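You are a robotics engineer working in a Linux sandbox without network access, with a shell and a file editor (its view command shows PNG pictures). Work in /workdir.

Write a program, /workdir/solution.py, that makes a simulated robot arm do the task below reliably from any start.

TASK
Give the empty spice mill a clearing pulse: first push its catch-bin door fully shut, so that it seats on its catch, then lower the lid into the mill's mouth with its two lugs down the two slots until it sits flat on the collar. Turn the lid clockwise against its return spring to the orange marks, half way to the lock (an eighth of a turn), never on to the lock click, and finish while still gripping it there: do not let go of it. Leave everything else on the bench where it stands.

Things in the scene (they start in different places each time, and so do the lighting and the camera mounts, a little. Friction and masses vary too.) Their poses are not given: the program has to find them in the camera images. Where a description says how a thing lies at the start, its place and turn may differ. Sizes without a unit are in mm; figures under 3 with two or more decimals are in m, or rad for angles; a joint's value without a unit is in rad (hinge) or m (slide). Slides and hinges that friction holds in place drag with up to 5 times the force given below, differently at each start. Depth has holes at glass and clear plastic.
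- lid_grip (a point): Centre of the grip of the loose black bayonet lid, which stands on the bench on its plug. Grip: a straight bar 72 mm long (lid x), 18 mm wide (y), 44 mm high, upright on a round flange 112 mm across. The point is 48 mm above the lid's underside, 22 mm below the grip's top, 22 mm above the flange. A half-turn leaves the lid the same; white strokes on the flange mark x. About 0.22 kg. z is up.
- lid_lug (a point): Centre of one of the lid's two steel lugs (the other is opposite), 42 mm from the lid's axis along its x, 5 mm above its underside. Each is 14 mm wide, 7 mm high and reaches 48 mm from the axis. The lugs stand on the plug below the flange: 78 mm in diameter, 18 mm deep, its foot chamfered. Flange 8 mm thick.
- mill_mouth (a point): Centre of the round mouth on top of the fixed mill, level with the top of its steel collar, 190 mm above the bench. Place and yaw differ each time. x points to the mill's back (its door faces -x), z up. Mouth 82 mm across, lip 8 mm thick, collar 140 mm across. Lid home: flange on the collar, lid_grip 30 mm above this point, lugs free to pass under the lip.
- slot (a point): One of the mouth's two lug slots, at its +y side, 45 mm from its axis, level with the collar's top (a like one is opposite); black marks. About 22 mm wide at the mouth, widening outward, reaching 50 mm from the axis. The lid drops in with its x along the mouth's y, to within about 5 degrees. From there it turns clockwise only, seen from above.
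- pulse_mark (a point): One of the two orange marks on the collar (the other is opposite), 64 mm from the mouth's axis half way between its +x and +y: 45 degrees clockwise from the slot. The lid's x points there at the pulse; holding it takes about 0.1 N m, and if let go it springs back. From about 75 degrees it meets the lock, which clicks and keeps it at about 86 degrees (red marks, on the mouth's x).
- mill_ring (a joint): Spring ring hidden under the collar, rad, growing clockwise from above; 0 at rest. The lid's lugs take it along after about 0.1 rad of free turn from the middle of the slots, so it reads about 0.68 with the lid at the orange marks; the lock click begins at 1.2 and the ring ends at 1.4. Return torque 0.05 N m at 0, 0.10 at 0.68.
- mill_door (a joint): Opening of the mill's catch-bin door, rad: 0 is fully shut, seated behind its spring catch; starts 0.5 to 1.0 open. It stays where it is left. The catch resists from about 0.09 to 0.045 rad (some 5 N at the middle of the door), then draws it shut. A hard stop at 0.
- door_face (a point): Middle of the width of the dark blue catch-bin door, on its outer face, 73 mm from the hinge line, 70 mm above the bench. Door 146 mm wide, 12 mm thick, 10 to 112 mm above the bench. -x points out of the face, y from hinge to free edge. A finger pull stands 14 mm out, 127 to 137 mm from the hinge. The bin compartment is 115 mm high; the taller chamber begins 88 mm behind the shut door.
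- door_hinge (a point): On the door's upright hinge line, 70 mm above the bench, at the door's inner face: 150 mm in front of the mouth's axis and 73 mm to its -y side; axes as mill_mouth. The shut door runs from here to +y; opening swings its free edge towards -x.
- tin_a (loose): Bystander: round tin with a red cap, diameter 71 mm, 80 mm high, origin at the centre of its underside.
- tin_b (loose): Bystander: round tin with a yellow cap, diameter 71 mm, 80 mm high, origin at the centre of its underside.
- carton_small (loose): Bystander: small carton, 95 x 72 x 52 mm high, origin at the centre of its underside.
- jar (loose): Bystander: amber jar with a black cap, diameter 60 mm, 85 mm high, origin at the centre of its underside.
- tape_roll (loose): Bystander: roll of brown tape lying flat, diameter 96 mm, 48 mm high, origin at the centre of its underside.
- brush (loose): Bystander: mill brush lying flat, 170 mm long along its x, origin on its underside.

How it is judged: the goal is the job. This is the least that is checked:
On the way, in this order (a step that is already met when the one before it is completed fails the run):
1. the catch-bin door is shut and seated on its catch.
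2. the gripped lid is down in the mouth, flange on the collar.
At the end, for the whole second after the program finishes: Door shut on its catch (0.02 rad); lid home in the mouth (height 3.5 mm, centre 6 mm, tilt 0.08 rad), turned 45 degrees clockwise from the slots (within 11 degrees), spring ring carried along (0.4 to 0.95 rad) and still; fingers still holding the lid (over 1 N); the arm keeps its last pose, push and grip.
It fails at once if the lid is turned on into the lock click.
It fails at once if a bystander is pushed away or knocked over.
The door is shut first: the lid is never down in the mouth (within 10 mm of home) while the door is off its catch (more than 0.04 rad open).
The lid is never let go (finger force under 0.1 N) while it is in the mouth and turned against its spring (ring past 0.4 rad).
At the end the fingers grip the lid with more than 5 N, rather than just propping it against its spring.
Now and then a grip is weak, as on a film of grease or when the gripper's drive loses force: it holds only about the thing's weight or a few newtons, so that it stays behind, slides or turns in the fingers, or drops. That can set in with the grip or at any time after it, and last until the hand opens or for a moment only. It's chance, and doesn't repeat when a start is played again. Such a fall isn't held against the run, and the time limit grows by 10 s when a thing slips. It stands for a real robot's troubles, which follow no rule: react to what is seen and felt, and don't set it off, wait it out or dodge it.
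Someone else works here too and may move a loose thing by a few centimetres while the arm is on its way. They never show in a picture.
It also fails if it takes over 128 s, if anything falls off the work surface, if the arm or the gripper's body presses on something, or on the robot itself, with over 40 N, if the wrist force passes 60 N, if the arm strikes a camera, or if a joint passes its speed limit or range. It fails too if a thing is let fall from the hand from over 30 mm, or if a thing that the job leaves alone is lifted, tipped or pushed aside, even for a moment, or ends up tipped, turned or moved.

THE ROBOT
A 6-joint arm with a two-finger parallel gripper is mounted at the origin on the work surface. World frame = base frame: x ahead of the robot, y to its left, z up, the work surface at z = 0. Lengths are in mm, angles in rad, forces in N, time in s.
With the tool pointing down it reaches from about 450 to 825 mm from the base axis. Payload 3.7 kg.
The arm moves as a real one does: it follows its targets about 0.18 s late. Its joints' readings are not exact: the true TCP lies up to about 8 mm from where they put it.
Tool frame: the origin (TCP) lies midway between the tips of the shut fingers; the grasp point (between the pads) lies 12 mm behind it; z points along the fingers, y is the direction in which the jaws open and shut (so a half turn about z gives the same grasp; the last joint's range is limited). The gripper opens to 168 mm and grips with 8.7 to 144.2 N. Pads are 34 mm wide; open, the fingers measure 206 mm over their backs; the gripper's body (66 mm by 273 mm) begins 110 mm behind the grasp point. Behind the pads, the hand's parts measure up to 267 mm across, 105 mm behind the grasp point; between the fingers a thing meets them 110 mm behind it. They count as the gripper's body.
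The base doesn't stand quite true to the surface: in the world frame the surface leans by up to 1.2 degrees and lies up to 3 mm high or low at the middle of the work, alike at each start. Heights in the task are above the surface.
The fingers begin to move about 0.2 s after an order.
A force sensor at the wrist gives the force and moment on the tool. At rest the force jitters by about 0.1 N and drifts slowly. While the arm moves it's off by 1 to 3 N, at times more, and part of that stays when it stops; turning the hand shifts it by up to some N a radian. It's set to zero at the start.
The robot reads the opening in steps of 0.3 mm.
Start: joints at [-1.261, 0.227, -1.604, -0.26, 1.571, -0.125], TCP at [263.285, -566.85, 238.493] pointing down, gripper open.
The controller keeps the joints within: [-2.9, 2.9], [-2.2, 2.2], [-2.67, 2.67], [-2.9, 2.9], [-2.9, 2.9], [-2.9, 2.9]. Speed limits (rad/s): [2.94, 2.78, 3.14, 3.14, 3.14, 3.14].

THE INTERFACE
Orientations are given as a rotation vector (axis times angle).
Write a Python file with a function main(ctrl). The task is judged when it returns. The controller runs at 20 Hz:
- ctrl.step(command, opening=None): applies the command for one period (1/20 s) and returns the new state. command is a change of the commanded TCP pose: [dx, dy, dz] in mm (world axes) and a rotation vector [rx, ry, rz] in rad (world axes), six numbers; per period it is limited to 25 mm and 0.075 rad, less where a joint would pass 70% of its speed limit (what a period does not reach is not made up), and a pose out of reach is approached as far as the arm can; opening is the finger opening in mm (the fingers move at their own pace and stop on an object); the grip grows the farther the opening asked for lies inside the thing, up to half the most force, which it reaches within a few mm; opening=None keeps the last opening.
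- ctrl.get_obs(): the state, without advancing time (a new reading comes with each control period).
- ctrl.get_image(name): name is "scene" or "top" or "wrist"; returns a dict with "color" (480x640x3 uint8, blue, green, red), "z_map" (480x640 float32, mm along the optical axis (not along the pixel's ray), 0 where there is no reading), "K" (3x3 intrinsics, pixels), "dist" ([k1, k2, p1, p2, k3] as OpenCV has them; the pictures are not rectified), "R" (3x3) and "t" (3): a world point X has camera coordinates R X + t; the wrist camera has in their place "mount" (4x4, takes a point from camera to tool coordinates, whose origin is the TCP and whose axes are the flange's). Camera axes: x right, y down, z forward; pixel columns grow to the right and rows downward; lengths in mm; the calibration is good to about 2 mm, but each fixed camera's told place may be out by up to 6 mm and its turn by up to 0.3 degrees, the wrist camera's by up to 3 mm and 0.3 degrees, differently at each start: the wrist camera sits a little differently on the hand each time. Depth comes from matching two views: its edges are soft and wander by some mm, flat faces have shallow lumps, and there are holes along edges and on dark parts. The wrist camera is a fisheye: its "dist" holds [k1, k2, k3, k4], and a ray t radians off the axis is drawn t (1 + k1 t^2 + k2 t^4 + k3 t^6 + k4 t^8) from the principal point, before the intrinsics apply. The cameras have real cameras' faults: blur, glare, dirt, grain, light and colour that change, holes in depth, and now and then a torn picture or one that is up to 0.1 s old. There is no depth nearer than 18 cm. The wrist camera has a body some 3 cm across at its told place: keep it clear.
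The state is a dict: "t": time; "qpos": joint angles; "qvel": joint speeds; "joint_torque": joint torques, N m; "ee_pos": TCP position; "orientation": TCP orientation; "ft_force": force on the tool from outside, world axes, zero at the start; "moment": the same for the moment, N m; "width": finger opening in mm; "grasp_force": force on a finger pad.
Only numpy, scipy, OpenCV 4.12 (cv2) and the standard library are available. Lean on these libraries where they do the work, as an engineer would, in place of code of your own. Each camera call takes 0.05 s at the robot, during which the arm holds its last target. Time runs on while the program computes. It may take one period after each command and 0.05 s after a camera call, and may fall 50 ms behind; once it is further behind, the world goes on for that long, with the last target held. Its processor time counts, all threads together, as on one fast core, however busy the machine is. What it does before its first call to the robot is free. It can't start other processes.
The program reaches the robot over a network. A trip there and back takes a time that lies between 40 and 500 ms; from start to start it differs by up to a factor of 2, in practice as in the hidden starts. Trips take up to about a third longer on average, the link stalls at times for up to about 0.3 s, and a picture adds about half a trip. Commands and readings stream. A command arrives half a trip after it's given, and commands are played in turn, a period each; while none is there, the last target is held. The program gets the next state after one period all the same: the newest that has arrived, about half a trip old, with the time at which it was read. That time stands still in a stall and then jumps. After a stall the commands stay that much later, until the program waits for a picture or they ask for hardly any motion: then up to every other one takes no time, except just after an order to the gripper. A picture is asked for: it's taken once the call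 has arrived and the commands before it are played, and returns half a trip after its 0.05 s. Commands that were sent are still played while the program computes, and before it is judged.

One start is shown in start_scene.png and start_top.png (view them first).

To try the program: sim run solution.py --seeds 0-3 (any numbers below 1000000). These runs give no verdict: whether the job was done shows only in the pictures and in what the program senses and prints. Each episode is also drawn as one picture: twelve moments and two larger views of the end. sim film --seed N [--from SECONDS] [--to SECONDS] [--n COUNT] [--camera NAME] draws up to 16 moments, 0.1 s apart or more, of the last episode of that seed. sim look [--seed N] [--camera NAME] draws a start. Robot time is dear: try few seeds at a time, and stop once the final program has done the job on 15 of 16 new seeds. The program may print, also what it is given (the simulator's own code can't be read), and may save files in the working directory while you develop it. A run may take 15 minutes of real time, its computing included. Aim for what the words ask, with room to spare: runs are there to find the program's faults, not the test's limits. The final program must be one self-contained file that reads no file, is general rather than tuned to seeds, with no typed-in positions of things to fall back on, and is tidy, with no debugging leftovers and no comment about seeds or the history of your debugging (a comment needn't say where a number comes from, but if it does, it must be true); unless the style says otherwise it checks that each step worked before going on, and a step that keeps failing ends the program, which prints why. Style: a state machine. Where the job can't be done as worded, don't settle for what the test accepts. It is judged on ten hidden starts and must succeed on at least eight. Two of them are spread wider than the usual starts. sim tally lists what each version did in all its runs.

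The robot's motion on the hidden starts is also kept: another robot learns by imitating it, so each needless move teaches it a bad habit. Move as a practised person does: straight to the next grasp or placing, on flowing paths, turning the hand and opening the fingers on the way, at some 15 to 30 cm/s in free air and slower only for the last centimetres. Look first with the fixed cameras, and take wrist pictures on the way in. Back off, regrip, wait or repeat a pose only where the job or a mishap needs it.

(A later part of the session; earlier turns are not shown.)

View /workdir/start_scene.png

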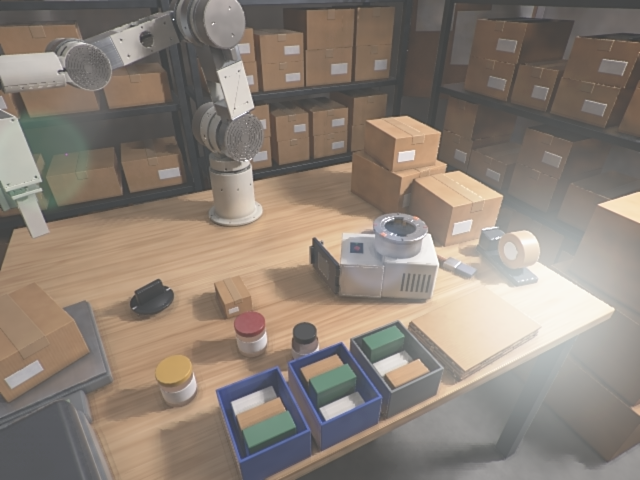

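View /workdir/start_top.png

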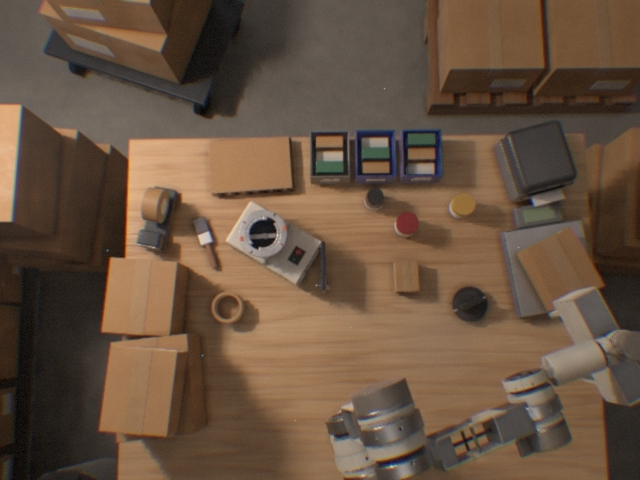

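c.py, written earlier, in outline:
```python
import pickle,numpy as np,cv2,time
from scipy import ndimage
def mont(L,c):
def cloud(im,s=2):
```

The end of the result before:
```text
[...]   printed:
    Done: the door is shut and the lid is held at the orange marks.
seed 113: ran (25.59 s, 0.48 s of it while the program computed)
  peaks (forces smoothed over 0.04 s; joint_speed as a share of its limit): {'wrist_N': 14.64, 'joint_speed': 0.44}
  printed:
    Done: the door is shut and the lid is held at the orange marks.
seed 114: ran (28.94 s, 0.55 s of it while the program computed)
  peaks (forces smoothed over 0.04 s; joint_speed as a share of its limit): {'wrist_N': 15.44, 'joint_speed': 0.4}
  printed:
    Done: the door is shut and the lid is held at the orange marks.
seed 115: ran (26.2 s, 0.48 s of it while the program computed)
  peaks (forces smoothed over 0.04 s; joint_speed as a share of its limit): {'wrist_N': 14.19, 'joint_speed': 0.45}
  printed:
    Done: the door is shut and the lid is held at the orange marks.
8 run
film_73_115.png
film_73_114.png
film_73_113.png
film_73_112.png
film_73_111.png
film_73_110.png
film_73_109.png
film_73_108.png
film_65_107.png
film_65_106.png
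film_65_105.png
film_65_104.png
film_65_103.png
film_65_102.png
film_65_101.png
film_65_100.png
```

```bash
cd /workdir; python3 - <<'E'
import cv2,glob
from c import mont
L=[]
for s in range(100,116):
    im=cv2.imread(glob.glob(f'pics/film_*_{s}.png')[0])[675:,:600]
    c=cv2.resize(im[110:310,190:490],None,fx=1.6,fy=1.6,interpolation=cv2.INTER_CUBIC);cv2.putText(c,str(s),(4,20),0,.7,(0,255,0),2);L.append(c)
cv2.imwrite('a.png',mont(L,4))
E
sed -n '1,/^# -* the arm/p' solution.py; awk 'length>120{print FILENAME":"FNR, length}' solution.py; sim tally | tail -25
```

View /workdir/a.png

View /workdir/pics/film_73_114.png

```text
"""Give the spice mill a clearing pulse: shut its door, seat the lid, turn it 45 degrees and hold it.

The fixed cameras give rough places, and one wrist picture on the way in to each of door, lid
and mouth gives the exact ones.  The last millimetres of every contact are felt.

A pose is (x, y, z, yaw) in the bench frame: z is the height above the bench and along its normal.
The lid's and the mill's poses are those of the centre of their undersides.  Lengths are in mm.
"""
from collections import Counter
from enum import Enum, auto

import cv2
import numpy as np
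from scipy import ndimage
from scipy.optimize import least_squares
from scipy.spatial.transform import Rotation

cv2.setNumThreads(1)

# The things.
COLLAR_TOP = 190.0
COLLAR_RADIUS = 70.0
BIN_TOP = 115.0
HINGE = np.array([-150.0, -73.0])
DOOR_TOP = 112.0
DOOR_THICKNESS = 12.0
CATCH_TRAVEL = 9.0          # of the pushing finger, from meeting the catch to the hard stop
FLANGE_TOP = 26.0
FLANGE_DOME = 27.5          # height of the flange's slightly raised middle
FLANGE_RIM = 55.4           # radius at which the flange's rounded edge shows
PLUG_DEPTH = 18.0
LID_HOME = COLLAR_TOP - PLUG_DEPTH
BAR_WIDTH = 18.0
PULSE_ANGLE = np.pi / 4

# The robot.
DT = 0.05
PAD_HALF_WIDTH = 17.0
FINGER_THICKNESS = 20.0
BODY_HALF_SIZE = (33.0, 137.0)
INNER_REACH = 390.0         # nearer to the base's axis, the elbow comes close to its limit
WRIST_RANGE = 2.7           # usable turn of the last joint to either side
FAST, NEAR, SLOW = 270.0, 150.0, 50.0   # mm/s
TURN_RATE = 1.1             # rad/s
OPEN, SHUT = 72.0, 0.0
FIRM_GRIP = 25.0            # N on a pad

# The way the job is done.
PUSH_RADIUS = 85.0          # from the hinge, clear of the finger pull
PUSH_HEIGHT = 94.0          # fingertips below the door's top, above every bystander
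GRASP_HEIGHT = 39.0         # fingertips over the lid's underside
LID_ON_MILL = LID_HOME + 8  # a lid taken to be this high can be gripped both in the mouth and on the collar
DOOR_LOOK_HEIGHT = 185.0
LID_LOOK = (-15.0, 0.0, 112.0, 0.0)             # the hand's pose from which the lid shows ahead of the fingers
MOUTH_LOOK_HEIGHT = COLLAR_TOP + 25.0
MOUTH_LOOKS = ((-88.0, 0.0), (-70.0, 35.0))     # places of the held lid from which the mouth shows beside it
MAX_FAILURES = 3


# ---------------------------------------------------------------- geometry

def wrap(angle, period=2 * np.pi):
    return (angle + period / 2) % period - period / 2


def rot_z(angle):
    c, s = np.cos(angle), np.sin(angle)
    return np.array([[c, -s, 0.0], [s, c, 0.0], [0.0, 0.0, 1.0]])


def transform(rotation, translation):
    matrix = np.eye(4)
    matrix[:3, :3], matrix[:3, 3] = rotation, translation
    return matrix


def apply(matrix, points):
    return np.asarray(points, float) @ matrix[:3, :3].T + matrix[:3, 3]


def place(pose, points):
    """Bench coordinates of points given in a pose's own axes."""
    return np.asarray(points, float) @ rot_z(pose[3]).T + pose[:3]


def local(pose, points):
    """The inverse of place."""
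    return (np.asarray(points, float) - pose[:3]) @ rot_z(pose[3])


def compose(pose, offset):
    return np.r_[place(pose, offset[:3]), pose[3] + offset[3]]


def relative(pose, other):
    """The offset that compose turns pose into other with."""
    return np.r_[local(pose, other[:3]), wrap(other[3] - pose[3])]


def at_height(pose, z):
    return np.array([pose[0], pose[1], z, pose[3]])


def heading(pose, preferred, clockwise=0.0):
    """The pose's yaw, or a half turn from it, that is nearest the preferred one and leaves the wrist room to turn."""
    bearing = np.arctan2(pose[1], pose[0])
    yaws = wrap(pose[3], np.pi) + np.pi * np.arange(-2, 3)
    yaws = yaws[(yaws < bearing + WRIST_RANGE) & (yaws - clockwise > bearing - WRIST_RANGE)]
    return yaws[abs(yaws - preferred).argmin()]


def bench_frame(points):
    """The frame of the plane that most of the points near z = 0 lie on."""
    points = points[(points[:, 0] > 150) & (np.hypot(*points[:, :2].T) < 900) & (abs(points[:, 2]) < 40)]
    if len(points) < 200:
        return np.eye(4)
    design = np.c_[points[:, :2], np.ones(len(points))]
    miss = points[:, 2] - np.median(points[:, 2])
    for _ in range(5):
        near = abs(miss) < 3 * np.median(abs(miss))
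        plane = np.linalg.lstsq(design[near], points[near, 2], rcond=None)[0]
        miss = points[:, 2] - design @ plane
    return transform(Rotation.from_rotvec([plane[1], -plane[0], 0]).as_matrix(), (0, 0, plane[2]))


# ---------------------------------------------------------------- pictures

class View:
    """A picture and the pose of its camera in the bench frame."""

    def __init__(self, image, camera):
        self.colour, self.depth = image["color"], image["z_map"]
        self.K, self.dist = np.asarray(image["K"], float), np.asarray(image["dist"], float)
        self.camera = camera
        self.gain = np.float32(200 / max(np.percentile(self.colour[::8, ::8], 95), 20))

    def distort(self, rays):
        k1, k2, p1, p2, k3 = self.dist
        r2 = (rays ** 2).sum(1, keepdims=True)
        rays = rays * (1 + r2 * (k1 + r2 * (k2 + r2 * k3)) + 2 * rays @ [[p2], [p1]]) + r2 * (p2, p1)
        return rays * np.diag(self.K)[:2] + self.K[:2, 2]

    def undistort(self, pixels):
        return cv2.undistortPoints(pixels[:, None], self.K, self.dist)[:, 0]

    def project(self, points):
        p = apply(np.linalg.inv(self.camera), points).reshape(-1, 3)
        return self.distort(p[:, :2] / np.maximum(p[:, 2:], 1.0)).reshape(*points.shape[:-1], 2)

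    def sample(self, points):
        """The colours at a two-dimensional array of points, evened out for exposure."""
        pixels = self.project(points).astype(np.float32)
        return self.gain * cv2.remap(self.colour, pixels, None, cv2.INTER_LINEAR, borderMode=cv2.BORDER_REPLICATE)

    def shows(self, points):
        pixels = self.project(points)
        return ((pixels > 4) & (pixels < np.subtract(self.depth.shape[::-1], 5))).all(-1)

    def cloud(self, stride):
        rows, columns = np.multiply(np.nonzero(self.depth[::stride, ::stride]), stride)
        if not len(rows):
            return np.empty((0, 3))
        z = self.depth[rows, columns][:, None]
        return apply(self.camera, np.hstack([self.undistort(np.c_[columns, rows].astype(float)) * z, z]))


class FixedView(View):
    """A fixed camera's picture, levelled by the bench in it."""

    def __init__(self, image):
        super().__init__(image, np.linalg.inv(transform(image["R"], image["t"])))
        self.bench = bench_frame(self.cloud(5))
        self.camera = np.linalg.inv(self.bench) @ self.camera


class WristView(View):
    """The fisheye's picture, part of which the hand fills."""

    def __init__(self, image, tool, width):
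        super().__init__(image, tool @ image["mount"])
        self.colour = cv2.medianBlur(self.colour, 3)
        self.mount, self.width = np.asarray(image["mount"], float), width

    def distort(self, rays):
        return cv2.fisheye.distortPoints(rays[None], self.K, self.dist)[0]

    def undistort(self, pixels):
        return cv2.fisheye.undistortPoints(pixels[:, None], self.K, self.dist)[:, 0]

    def shows(self, points):
        eye = self.mount[:3, 3]
        rays = apply(self.mount @ np.linalg.inv(self.camera), points) - eye
        slope_x, slope_y = rays[..., 0] / rays[..., 2], rays[..., 1] / rays[..., 2]
        body = eye[0] + slope_x * (-105 - eye[2]) < 33
        clear = super().shows(points) & ~body
        for z in np.linspace(-100, 0, 8):
            x, y = eye[0] + slope_x * (z - eye[2]), eye[1] + slope_y * (z - eye[2])
            clear &= (x > PAD_HALF_WIDTH + 3) | (abs(abs(y) - self.width / 2 - 10) > 13)
        return clear


# ---------------------------------------------------------------- outlines
# An outline has one row per edge point: its place, its normal, and the mix of
# blue, green and red that grows across the edge along the normal.

BLUE, WARM, GREY = np.array([1.0, 0.0, 0.0]), np.array([0.0, 0.3, 0.7]), np.full(3, 1 / 3)


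def line(start, end, z, rise, spacing):
    """A straight edge with its normal to the right."""
    along = np.subtract(end, start)
    length = np.linalg.norm(along)
    count = max(1, round(length / spacing))
    xy = start + np.outer((np.arange(count) + 0.5) / count, along)
    return np.hstack([xy, np.tile([z, along[1] / length, -along[0] / length, 0, *rise], (count, 1))])


def box(x0, x1, y0, y1, z, rise, spacing):
    corners = [(x0, y0), (x1, y0), (x1, y1), (x0, y1)]
    return np.vstack([line(corners[k - 1], corners[k], z, rise, spacing) for k in range(4)])


def arc(radius, start, end, z, rise, count):
    angles = np.radians(start + (end - start) * (np.arange(count) + 0.5) / count)
    normals = np.c_[np.cos(angles), np.sin(angles), np.zeros(count)]
    return np.hstack([radius * normals + (0, 0, z), normals, np.tile(rise, (count, 1))])


def repeated(outline, *degrees):
    return np.vstack([np.hstack([outline[:, :3] @ turn.T, outline[:, 3:6] @ turn.T, outline[:, 6:]])
                      for turn in map(rot_z, np.radians(degrees))])


BIN_OUTLINE = np.vstack([
    box(-126, -90, -25, 25, BIN_TOP + 1, GREY, 4),              # switch plate
    line((-145, -75), (-75, -75), BIN_TOP, -BLUE, 4),
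    line((-75, 75), (-145, 75), BIN_TOP, -BLUE, 4),
    line((-150, 70), (-150, -60), BIN_TOP, -BLUE, 6)])
MARKS_OUTLINE = np.vstack([
    repeated(box(59, 69, -6, 6, COLLAR_TOP, BLUE, 2), 45, 225),
    repeated(box(59, 69, -2, 2, COLLAR_TOP, BLUE, 2), 0, 90, 180, 270)])
MOUTH_OUTLINE = np.vstack([
    repeated(arc(41, -70, 70, COLLAR_TOP, GREY, 34), 0, 180),
    repeated(arc(50, -12, 12, COLLAR_TOP, GREY, 12), 90, 270)])
RIM_OUTLINE = arc(FLANGE_RIM, 0, 360, FLANGE_TOP, WARM, 120)
LID_OUTLINE = np.vstack([RIM_OUTLINE, box(42.7, 55, -2, 2, FLANGE_TOP, -GREY, 2)])      # with the nearer stroke


def edge_strength(view, outline, pose, offsets):
    """The relative rise in brightness at each offset along each edge point's normal."""
    points = place(pose, outline[:, None, :3] + offsets[:, None] * outline[:, None, 3:6])
    level = (view.sample(points) * outline[:, None, 6:]).sum(2)
    slope = ndimage.gaussian_filter1d(level, 1.5, axis=1, order=1, mode="nearest")
    return 4 * slope / (abs(level).mean(1, keepdims=True) + 15)


def search_outline(view, outline, pose, reach, turn, step):
    """The shift within reach and turn that lays most of the outline on edges."""
    outline = outline[view.shows(place(pose, outline[:, :3]))]
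    if not len(outline):
        return pose
    normals = outline[:, 3:5]
    lever = outline[:, 0] * normals[:, 1] - outline[:, 1] * normals[:, 0]
    sweep = turn * abs(lever).max()
    span = 1.5 * reach + sweep + 3 * step
    strength = edge_strength(view, outline, pose, np.arange(-span, span, step / 2))
    strength = ndimage.maximum_filter1d(np.tanh(strength / 0.4), 3, axis=1)
    shifts = np.arange(-reach, reach + step / 2, step)
    turns = np.linspace(-turn, turn, 2 * int(sweep / step) + 3)
    moves = np.stack(np.meshgrid(shifts, shifts, turns), -1).reshape(-1, 3)
    index = np.rint((moves @ np.c_[normals, lever].T + span) / (step / 2)).astype(np.int32)
    dx, dy, dyaw = moves[strength[np.arange(len(outline)), index].sum(1).argmax()]
    return compose(pose, (dx, dy, 0, dyaw))


def fit_outline(view, outline, pose, z_give, step=0.4):
    """Fit a nearly right pose to the edges; z_give is how unsure its height is.

    Returns the pose and the share of the outline in sight that edges bear out.
    """
    outline = outline[view.shows(place(pose, outline[:, :3]))]
    start, eye = pose, view.camera[:3, 3]
    if len(outline) < 20:
        return start, 0.0

    def misses(p, model, rays):
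        hits = eye + rays * ((p[2] + model[:, 2] - eye[2]) / rays[:, 2])[:, None]
        return ((local(p, hits) - model[:, :3]) * model[:, 3:6]).sum(1)

    def residuals(p, model, rays, weight):
        return np.r_[weight * misses(p, model, rays), (p[2:] - start[2:]) / (z_give, 0.3)]

    def robust(squares):
        """Cauchy loss on the edges, squared loss on the two priors."""
        rho = np.array([np.log1p(squares), 1 / (1 + squares), -1 / (1 + squares) ** 2])
        rho[:, -2:] = squares[-2:], (1, 1), (0, 0)
        return rho

    for window in (4.0, 2.0, 1.5):
        offsets = np.arange(-window - 4 * step, window + 4.5 * step, step)
        strength = edge_strength(view, outline, pose, offsets)
        best = strength[:, 4:-4].argmax(1) + 4
        before, peak, after = (strength[np.arange(len(best)), best + k] for k in (-1, 0, 1))
        found = (peak > 0.05) & (peak >= before) & (peak >= after)
        if found.sum() < 15:
            return start, 0.0
        offset = offsets[best] + step * (after - before) / (2 * np.maximum(2 * peak - before - after, 1e-6))
        rays = place(pose, outline[:, :3] + offset[:, None] * outline[:, 3:6]) - eye
        model, rays, weight = outline[found], rays[found], np.sqrt(np.minimum(peak[found] / 0.3, 1))
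        pose = least_squares(residuals, pose, args=(model, rays, weight), loss=robust, f_scale=window / 4,
                             x_scale=(1, 1, 3, 0.02), max_nfev=12).x
    return pose, (abs(misses(pose, model, rays)) < 2.2 * step).sum() / len(outline)


# ---------------------------------------------------------------- finding things

class Grid:
    """A level raster of square cells, for matching round things."""

    def __init__(self, low, high, cell):
        self.low, self.cell = np.asarray(low), cell
        self.xy = np.dstack(np.meshgrid(*(np.arange(a, b, cell) for a, b in zip(low, high)), indexing="ij"))

    def points(self, z):
        return np.dstack([self.xy, np.full(self.xy.shape[:2], z)])

    def heights(self, cloud):
        """The highest point in each cell, NaN where there is none."""
        index = np.rint((cloud[:, :2] - self.low) / self.cell).astype(int)
        inside = ((index >= 0) & (index < self.xy.shape[:2])).all(1)
        heights = np.full(self.xy.shape[:2], np.nan)
        np.fmax.at(heights, tuple(index[inside].T), cloud[inside, 2])
        return heights

    def ring_mean(self, values, inner, outer, axis=None):
        """The mean over a ring about each cell, weighted by the outward direction's part along axis if given."""
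        n = int(outer / self.cell) + 1
        offsets = self.cell * np.mgrid[-n:n + 1, -n:n + 1]
        radius = np.hypot(*offsets)
        kernel = (radius >= inner) & (radius <= outer)
        kernel = kernel / kernel.sum()
        if axis is not None:
            kernel *= offsets[axis] / np.maximum(radius, 1)
        return cv2.filter2D(values.astype(np.float32), -1, kernel.astype(np.float32), borderType=cv2.BORDER_CONSTANT)

    def peaks(self, score, count):
        """The places and values of the highest local maxima of a score, best first."""
        at_peak = (score == ndimage.maximum_filter(score, 3)) & (score > 0)
        order = np.argsort(-score[at_peak])[:count]
        return list(zip(self.xy[at_peak][order], score[at_peak][order]))


WORKSPACE = Grid((250, -650), (900, 650), 4.0)
STROKE_CONTRAST = 25.0


def over_mill(mill, points):
    x, y, _ = np.moveaxis(local(mill, points), -1, 0)
    return (x > HINGE[0]) & (x < 90) & (abs(y) < 75)


def find_mill(cloud):
    """The mill's rough pose, from the raised ring of its collar and the body below it, or None."""
    heights = WORKSPACE.heights(cloud)
    ring, high = WORKSPACE.ring_mean, heights > COLLAR_TOP - 24
    score = (ring(abs(heights - COLLAR_TOP) < 24, 45, 66) / (ring(np.isfinite(heights), 45, 66) + 0.1)
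             - ring(high, 0, 30) - 2 * ring(high, 85, 110))
    if score.max() < 0.4:
        return None
    centre, _ = WORKSPACE.peaks(score, 1)[0]
    cloud = cloud[np.hypot(*(cloud[:, :2] - centre).T) < 190][::3]
    vote = (abs(cloud[:, 2] - BIN_TOP - 7) < 25).astype(float) - (cloud[:, 2] < 20)
    return max((np.r_[centre, 0, yaw] for yaw in np.radians(np.arange(-180, 180, 2))),
               key=lambda pose: vote[over_mill(pose, cloud)].sum())


def find_stroke(view, centre):
    """The yaw, up to a half turn, of the white strokes of a lid with its underside's centre here, and their contrast."""
    angles, radii = np.radians(np.arange(360))[:, None], np.array([46.0, 48.0, 50.0])
    points = centre + np.dstack(np.broadcast_arrays(radii * np.cos(angles), radii * np.sin(angles), FLANGE_TOP))
    level = view.sample(points).min(2).mean(1)
    stroke = ndimage.gaussian_filter1d(level - np.maximum(np.roll(level, 8), np.roll(level, -8)), 1.5, mode="wrap")
    stroke = (np.maximum(stroke, 0) * view.shows(points).all(1)).reshape(2, 180).sum(0)
    return angles[stroke.argmax(), 0], stroke.max()


def spot_lids(view, grid, z, allowed):
    """Yield rough poses of the likeliest lids at height z in the allowed cells: dark discs with a white stroke."""
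    points = grid.points(z + FLANGE_TOP)
    level, shown = view.sample(points) @ WARM.astype(np.float32), view.shows(points)
    slope = np.array(np.gradient(cv2.GaussianBlur(level, (0, 0), 0.7))) / (cv2.blur(level, (5, 5)) + 15)
    slope *= shown / (np.hypot(*slope) + 0.2)
    band = FLANGE_RIM - 0.7 * grid.cell, FLANGE_RIM + 0.7 * grid.cell
    rim = np.maximum(sum(grid.ring_mean(slope[axis], *band, axis) for axis in (0, 1)), 0)
    inside, outside = (grid.ring_mean(level * shown, *radii) / (grid.ring_mean(shown, *radii) + 0.01)
                       for radii in ((25, 52), (60, 75)))
    for xy, score in grid.peaks(allowed * rim * (outside - inside) / (abs(outside) + 10), 4):
        centre = search_outline(view, RIM_OUTLINE, np.r_[xy, z, 0], 1.5 * grid.cell, 0, grid.cell / 2)[:3]
        yaw, contrast = find_stroke(view, centre)
        if score > 0.03 and contrast > STROKE_CONTRAST:
            pose = np.r_[centre, yaw]
            yield pose if local(pose, view.camera[:3, 3])[0] > 0 else pose - (0, 0, 0, np.pi)


def find_lid_from_afar(view):
    """The rough pose of the lid on the bench in a fixed camera's picture, or None."""
    heights = WORKSPACE.heights(view.cloud(1))
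    off_bench = WORKSPACE.ring_mean((heights < -30) | (heights > 60), 25, 65)
    for pose in spot_lids(view, WORKSPACE, 0.0, off_bench < 0.3):
        if fit_outline(view, RIM_OUTLINE, pose, z_give=0.05, step=1.5)[1] > 0.55:
            return pose
    return None


def find_standing_lid(view, near, reach, mill):
    """The pose of a lid standing within reach of a place, on the bench or at the mill's mouth, or None."""
    grid = Grid(near[:2] - reach - 75, near[:2] + reach + 75, 2.5)
    within_reach = np.linalg.norm(grid.xy - near[:2], axis=2) < reach
    cloud = view.cloud(3)
    bench = cloud[(np.hypot(*(cloud[:, :2] - near[:2]).T) < reach + 90) & (abs(cloud[:, 2]) < 10), 2]
    on_bench = within_reach & ~over_mill(mill, grid.points(0))
    fits = [fit_outline(view, LID_OUTLINE, pose, z_give=0.05)
            for pose in spot_lids(view, grid, np.median(bench) if len(bench) > 50 else 0.0, on_bench)]
    pose, support = max(fits, key=lambda fit: fit[1], default=(None, 0))
    if support > 0.6:
        return pose

    # An empty mouth is a dark disc too, so something must also be seen to stand above the collar.
    x, y, z = local(mill, cloud).T
    if ((np.hypot(x, y) < 60) & (z > COLLAR_TOP + 6) & (z < COLLAR_TOP + 75)).sum() < 30:
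        return None
    on_mill = within_reach & (np.linalg.norm(grid.xy - mill[:2], axis=2) < 45)
    pose = next(spot_lids(view, grid, mill[2] + LID_ON_MILL, on_mill), None)
    if pose is not None and np.hypot(*(pose - mill)[:2]) < 12:
        pose[:2] = mill[:2]     # it is in the mouth, where its mirror image in the collar blurs the rim
        pose[3] = find_stroke(view, pose[:3])[0]
    return pose


def find_held_lid(view, expected):
    """The exact pose of the lid in the fingers, where it may have shifted or slid down, or None."""
    best, best_support = None, 0.5
    for slide in (0, 10, 20):
        pose = search_outline(view, LID_OUTLINE, expected - (0, 0, slide, 0), 30, 0, 2.5)
        pose = search_outline(view, LID_OUTLINE, pose, 5, 0.08, 1.0)
        pose, support = fit_outline(view, LID_OUTLINE, pose, z_give=8.0)
        if support > best_support:
            best, best_support = pose, support + 0.1
        if best_support > 0.85:
            break
    if best is None:
        return None

    # The rim's size gives the height only roughly.  Depth is better, but may be missing on the dark lid.
    x, y, z = local(best, view.cloud(2)).T
    flange = z[(np.hypot(x, y) < 48) & (x > 22) & (abs(y) > 14) & (abs(z - FLANGE_TOP) < 12)]
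    if len(flange) > 40:
        return best + (0, 0, np.median(flange) - FLANGE_DOME, 0)
    return at_height(best, expected[2]) if abs(best[2] - expected[2]) < 6.5 else best


def find_bin(view, rough):
    """The mill's pose from the top of its catch bin, or None."""
    pose = search_outline(view, BIN_OUTLINE, at_height(rough, 0), 33, 0.18, 3.0)
    pose = search_outline(view, BIN_OUTLINE, pose, 9, 0.05, 1.5)
    pose, support = fit_outline(view, BIN_OUTLINE, pose, z_give=1.0, step=0.6)
    return pose if support > 0.5 else None


def find_door_angle(view, mill):
    """The opening at which the door takes in most of the points at the height of its top, or None."""
    cloud = local(mill, view.cloud(2))
    xy = cloud[(abs(cloud[:, 2] - DOOR_TOP + 4) < 12) & (cloud[:, 0] < HINGE[0] - 2), :2] - HINGE
    angles = np.arange(0, 1.5, 0.01)
    along, out = xy @ [-np.sin(angles), np.cos(angles)], xy @ [-np.cos(angles), -np.sin(angles)]
    score = ((along > 35) * (along < 145) * np.exp(-(out / (DOOR_THICKNESS / 2) - 1) ** 2)).sum(0)
    return angles[score.argmax()] if score.max() > 80 else None


def find_mouth(view, mill, lid):
    """The mill's pose from its collar, as it shows past the held lid, or None."""
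    eye = view.camera[:3, 3]
    cloud = local(mill, view.cloud(2))
    collar = cloud[(abs(np.hypot(*cloud[:, :2].T) - 57) < 7) & (abs(cloud[:, 2] - COLLAR_TOP) < 8), 2]
    if len(collar) > 100:
        mill = mill + (0, 0, np.median(collar) - COLLAR_TOP, 0)

    # Where the lip's inner wall shows, it blurs the mouth's edge.
    wall_hidden = ((local(mill, eye) - MOUTH_OUTLINE[:, :3]) * MOUTH_OUTLINE[:, 3:6]).sum(1) > -5
    outline = np.vstack([MARKS_OUTLINE, MOUTH_OUTLINE[wall_hidden]])
    rays = place(mill, outline[:, :3]) - eye
    on_flange = eye + rays * (lid[2] + FLANGE_TOP - eye[2]) / rays[:, 2:]
    outline = outline[np.hypot(*(on_flange[:, :2] - lid[:2]).T) > FLANGE_RIM + 4]

    pose = search_outline(view, outline, mill, 9, 0.05, 1.0)
    pose, support = fit_outline(view, outline, pose, z_give=0.5)
    return pose if support > 0.45 else None


# ---------------------------------------------------------------- the arm
solution.py:378 121
solution.py:700 121
solution.py:797 121
versions 1-7: 46 runs
version 8, f_aim.py: 1 runs, on seeds 34; peak wrist force 19 N, highest fall 0 mm, largest shift of a thing to be left alone 0 mm
version 9, f_behind.py: 1 runs, on seeds 31; peak wrist force 19 N, highest fall 0 mm, largest shift of a thing to be left alone 0 mm
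version 10, f_weakturn.py: 1 runs, on seeds 32; peak wrist force 16 N, highest fall 0 mm, largest shift of a thing to be left alone 0 mm
version 11, f_dropin.py: 1 runs, on seeds 33; peak wrist force 25 N, highest fall 7 mm, largest shift of a thing to be left alone 0 mm
version 12, f_weaklate.py: 1 runs, on seeds 35; peak wrist force 35 N, highest fall 0 mm, largest shift of a thing to be left alone 0 mm
version 13, f_aim3.py: 1 runs, on seeds 38; peak wrist force 58 N, highest fall 0 mm, largest shift of a thing to be left alone 0 mm
version 14, f_weakearly.py: 1 runs, on seeds 37; peak wrist force 13 N, highest fall 1 mm, largest shift of a thing to be left alone 0 mm
version 15, f_drop.py: 1 runs, on seeds 36; peak wrist force 19 N, highest fall 93 mm, largest shift of a thing to be left alone 2 mm
version 16, f_aim3.py: 1 runs, on seeds 38; peak wrist force 21 N, highest fall 0 mm, largest shift of a thing to be left alone 0 mm
version 17, f_weakturn.py: 1 runs, on seeds 40; peak wrist force 15 N, highest fall 0 mm, largest shift of a thing to be left alone 0 mm
version 18, f_dropin.py: 1 runs, on seeds 39; peak wrist force 13 N, highest fall 6 mm, largest shift of a thing to be left alone 0 mm
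version 19, solution.py as it stands: 16 runs, on seeds 100-115; peak wrist force 17 N, highest fall 0 mm, largest shift of a thing to be left alone 0 mm
```

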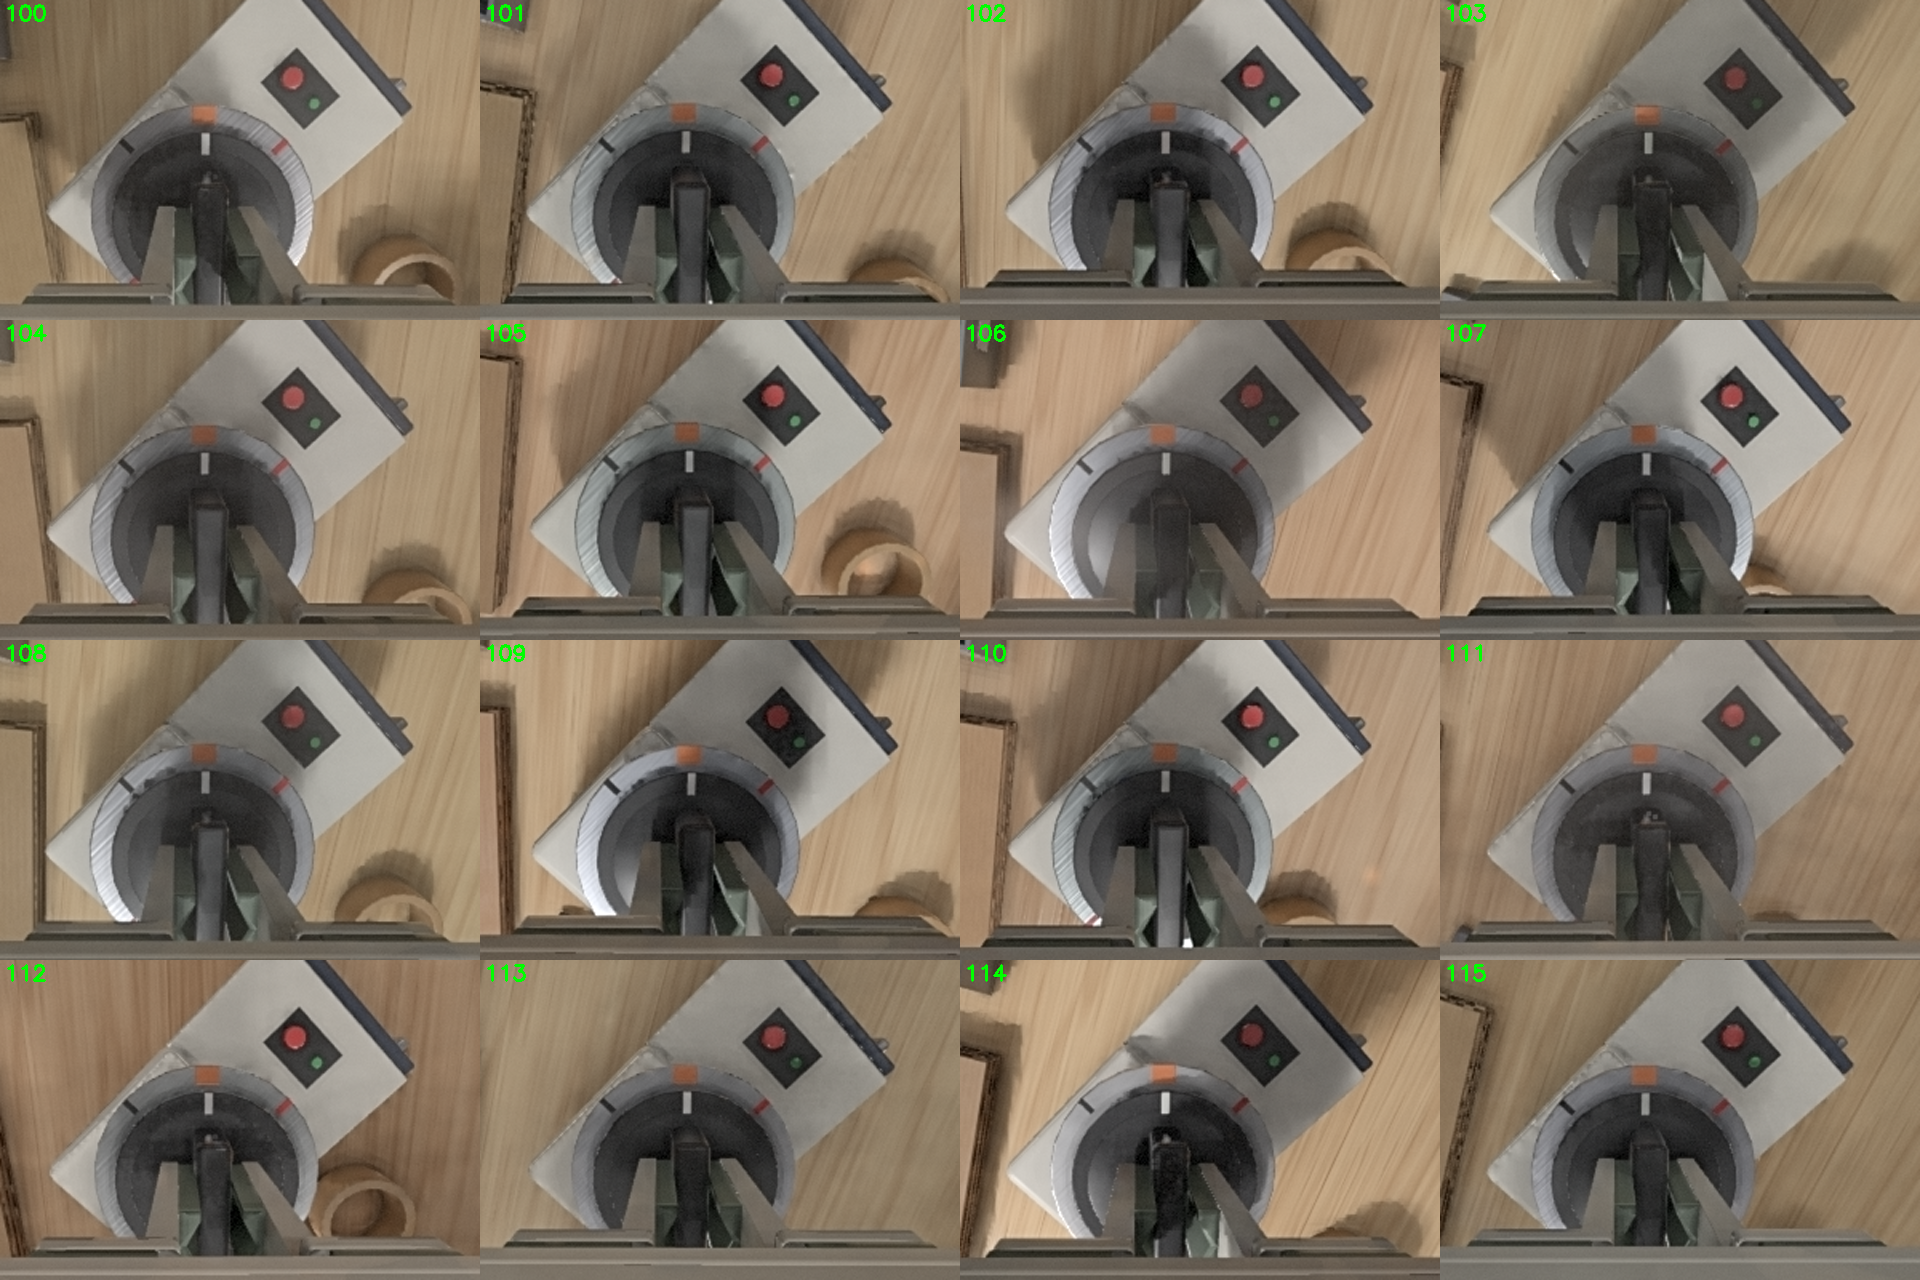

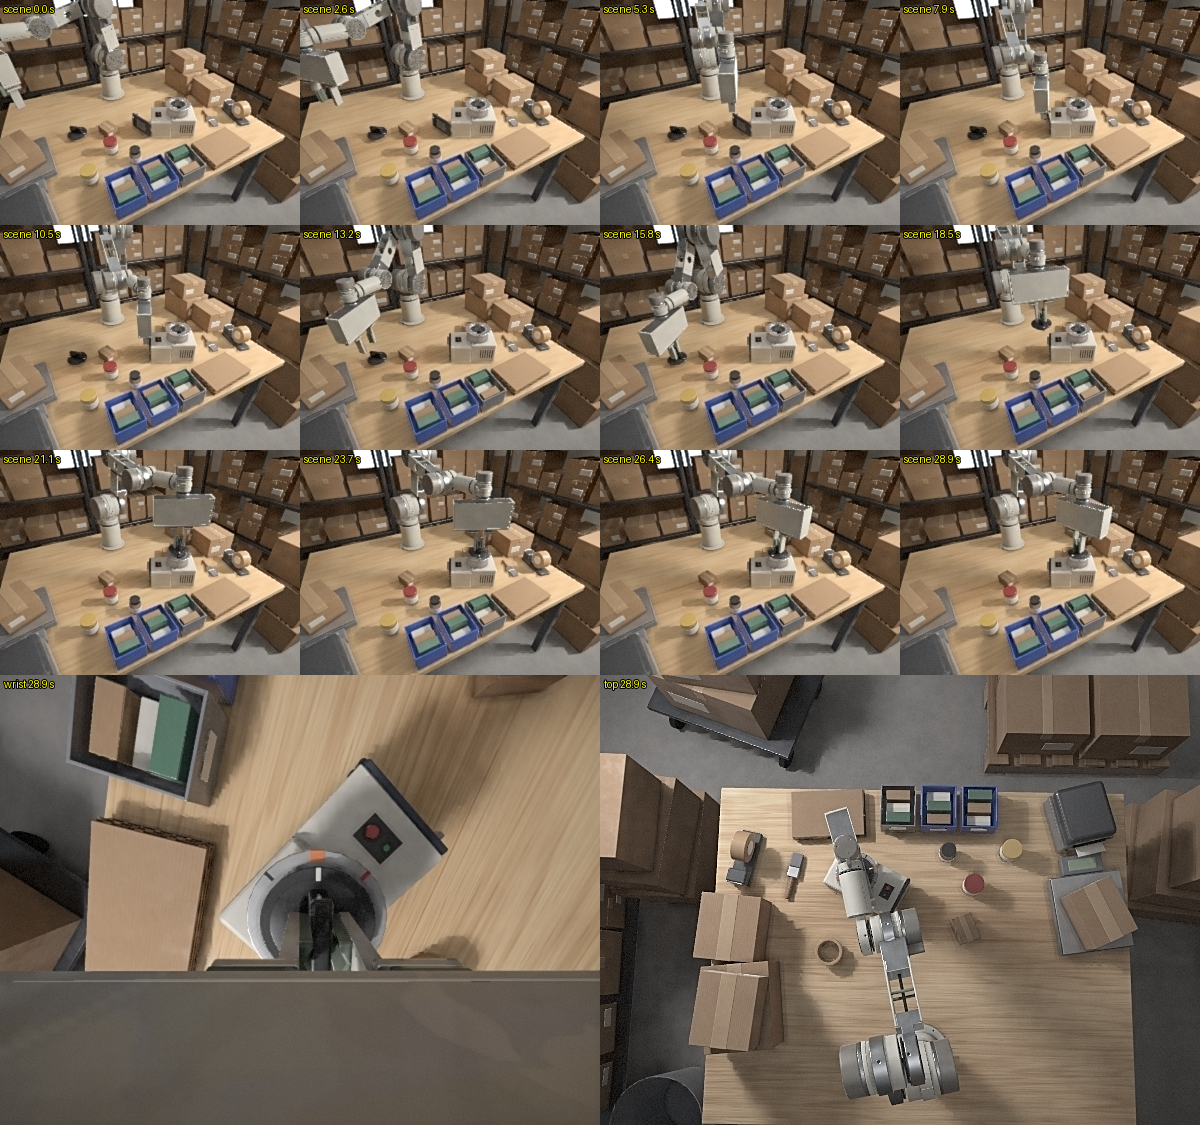

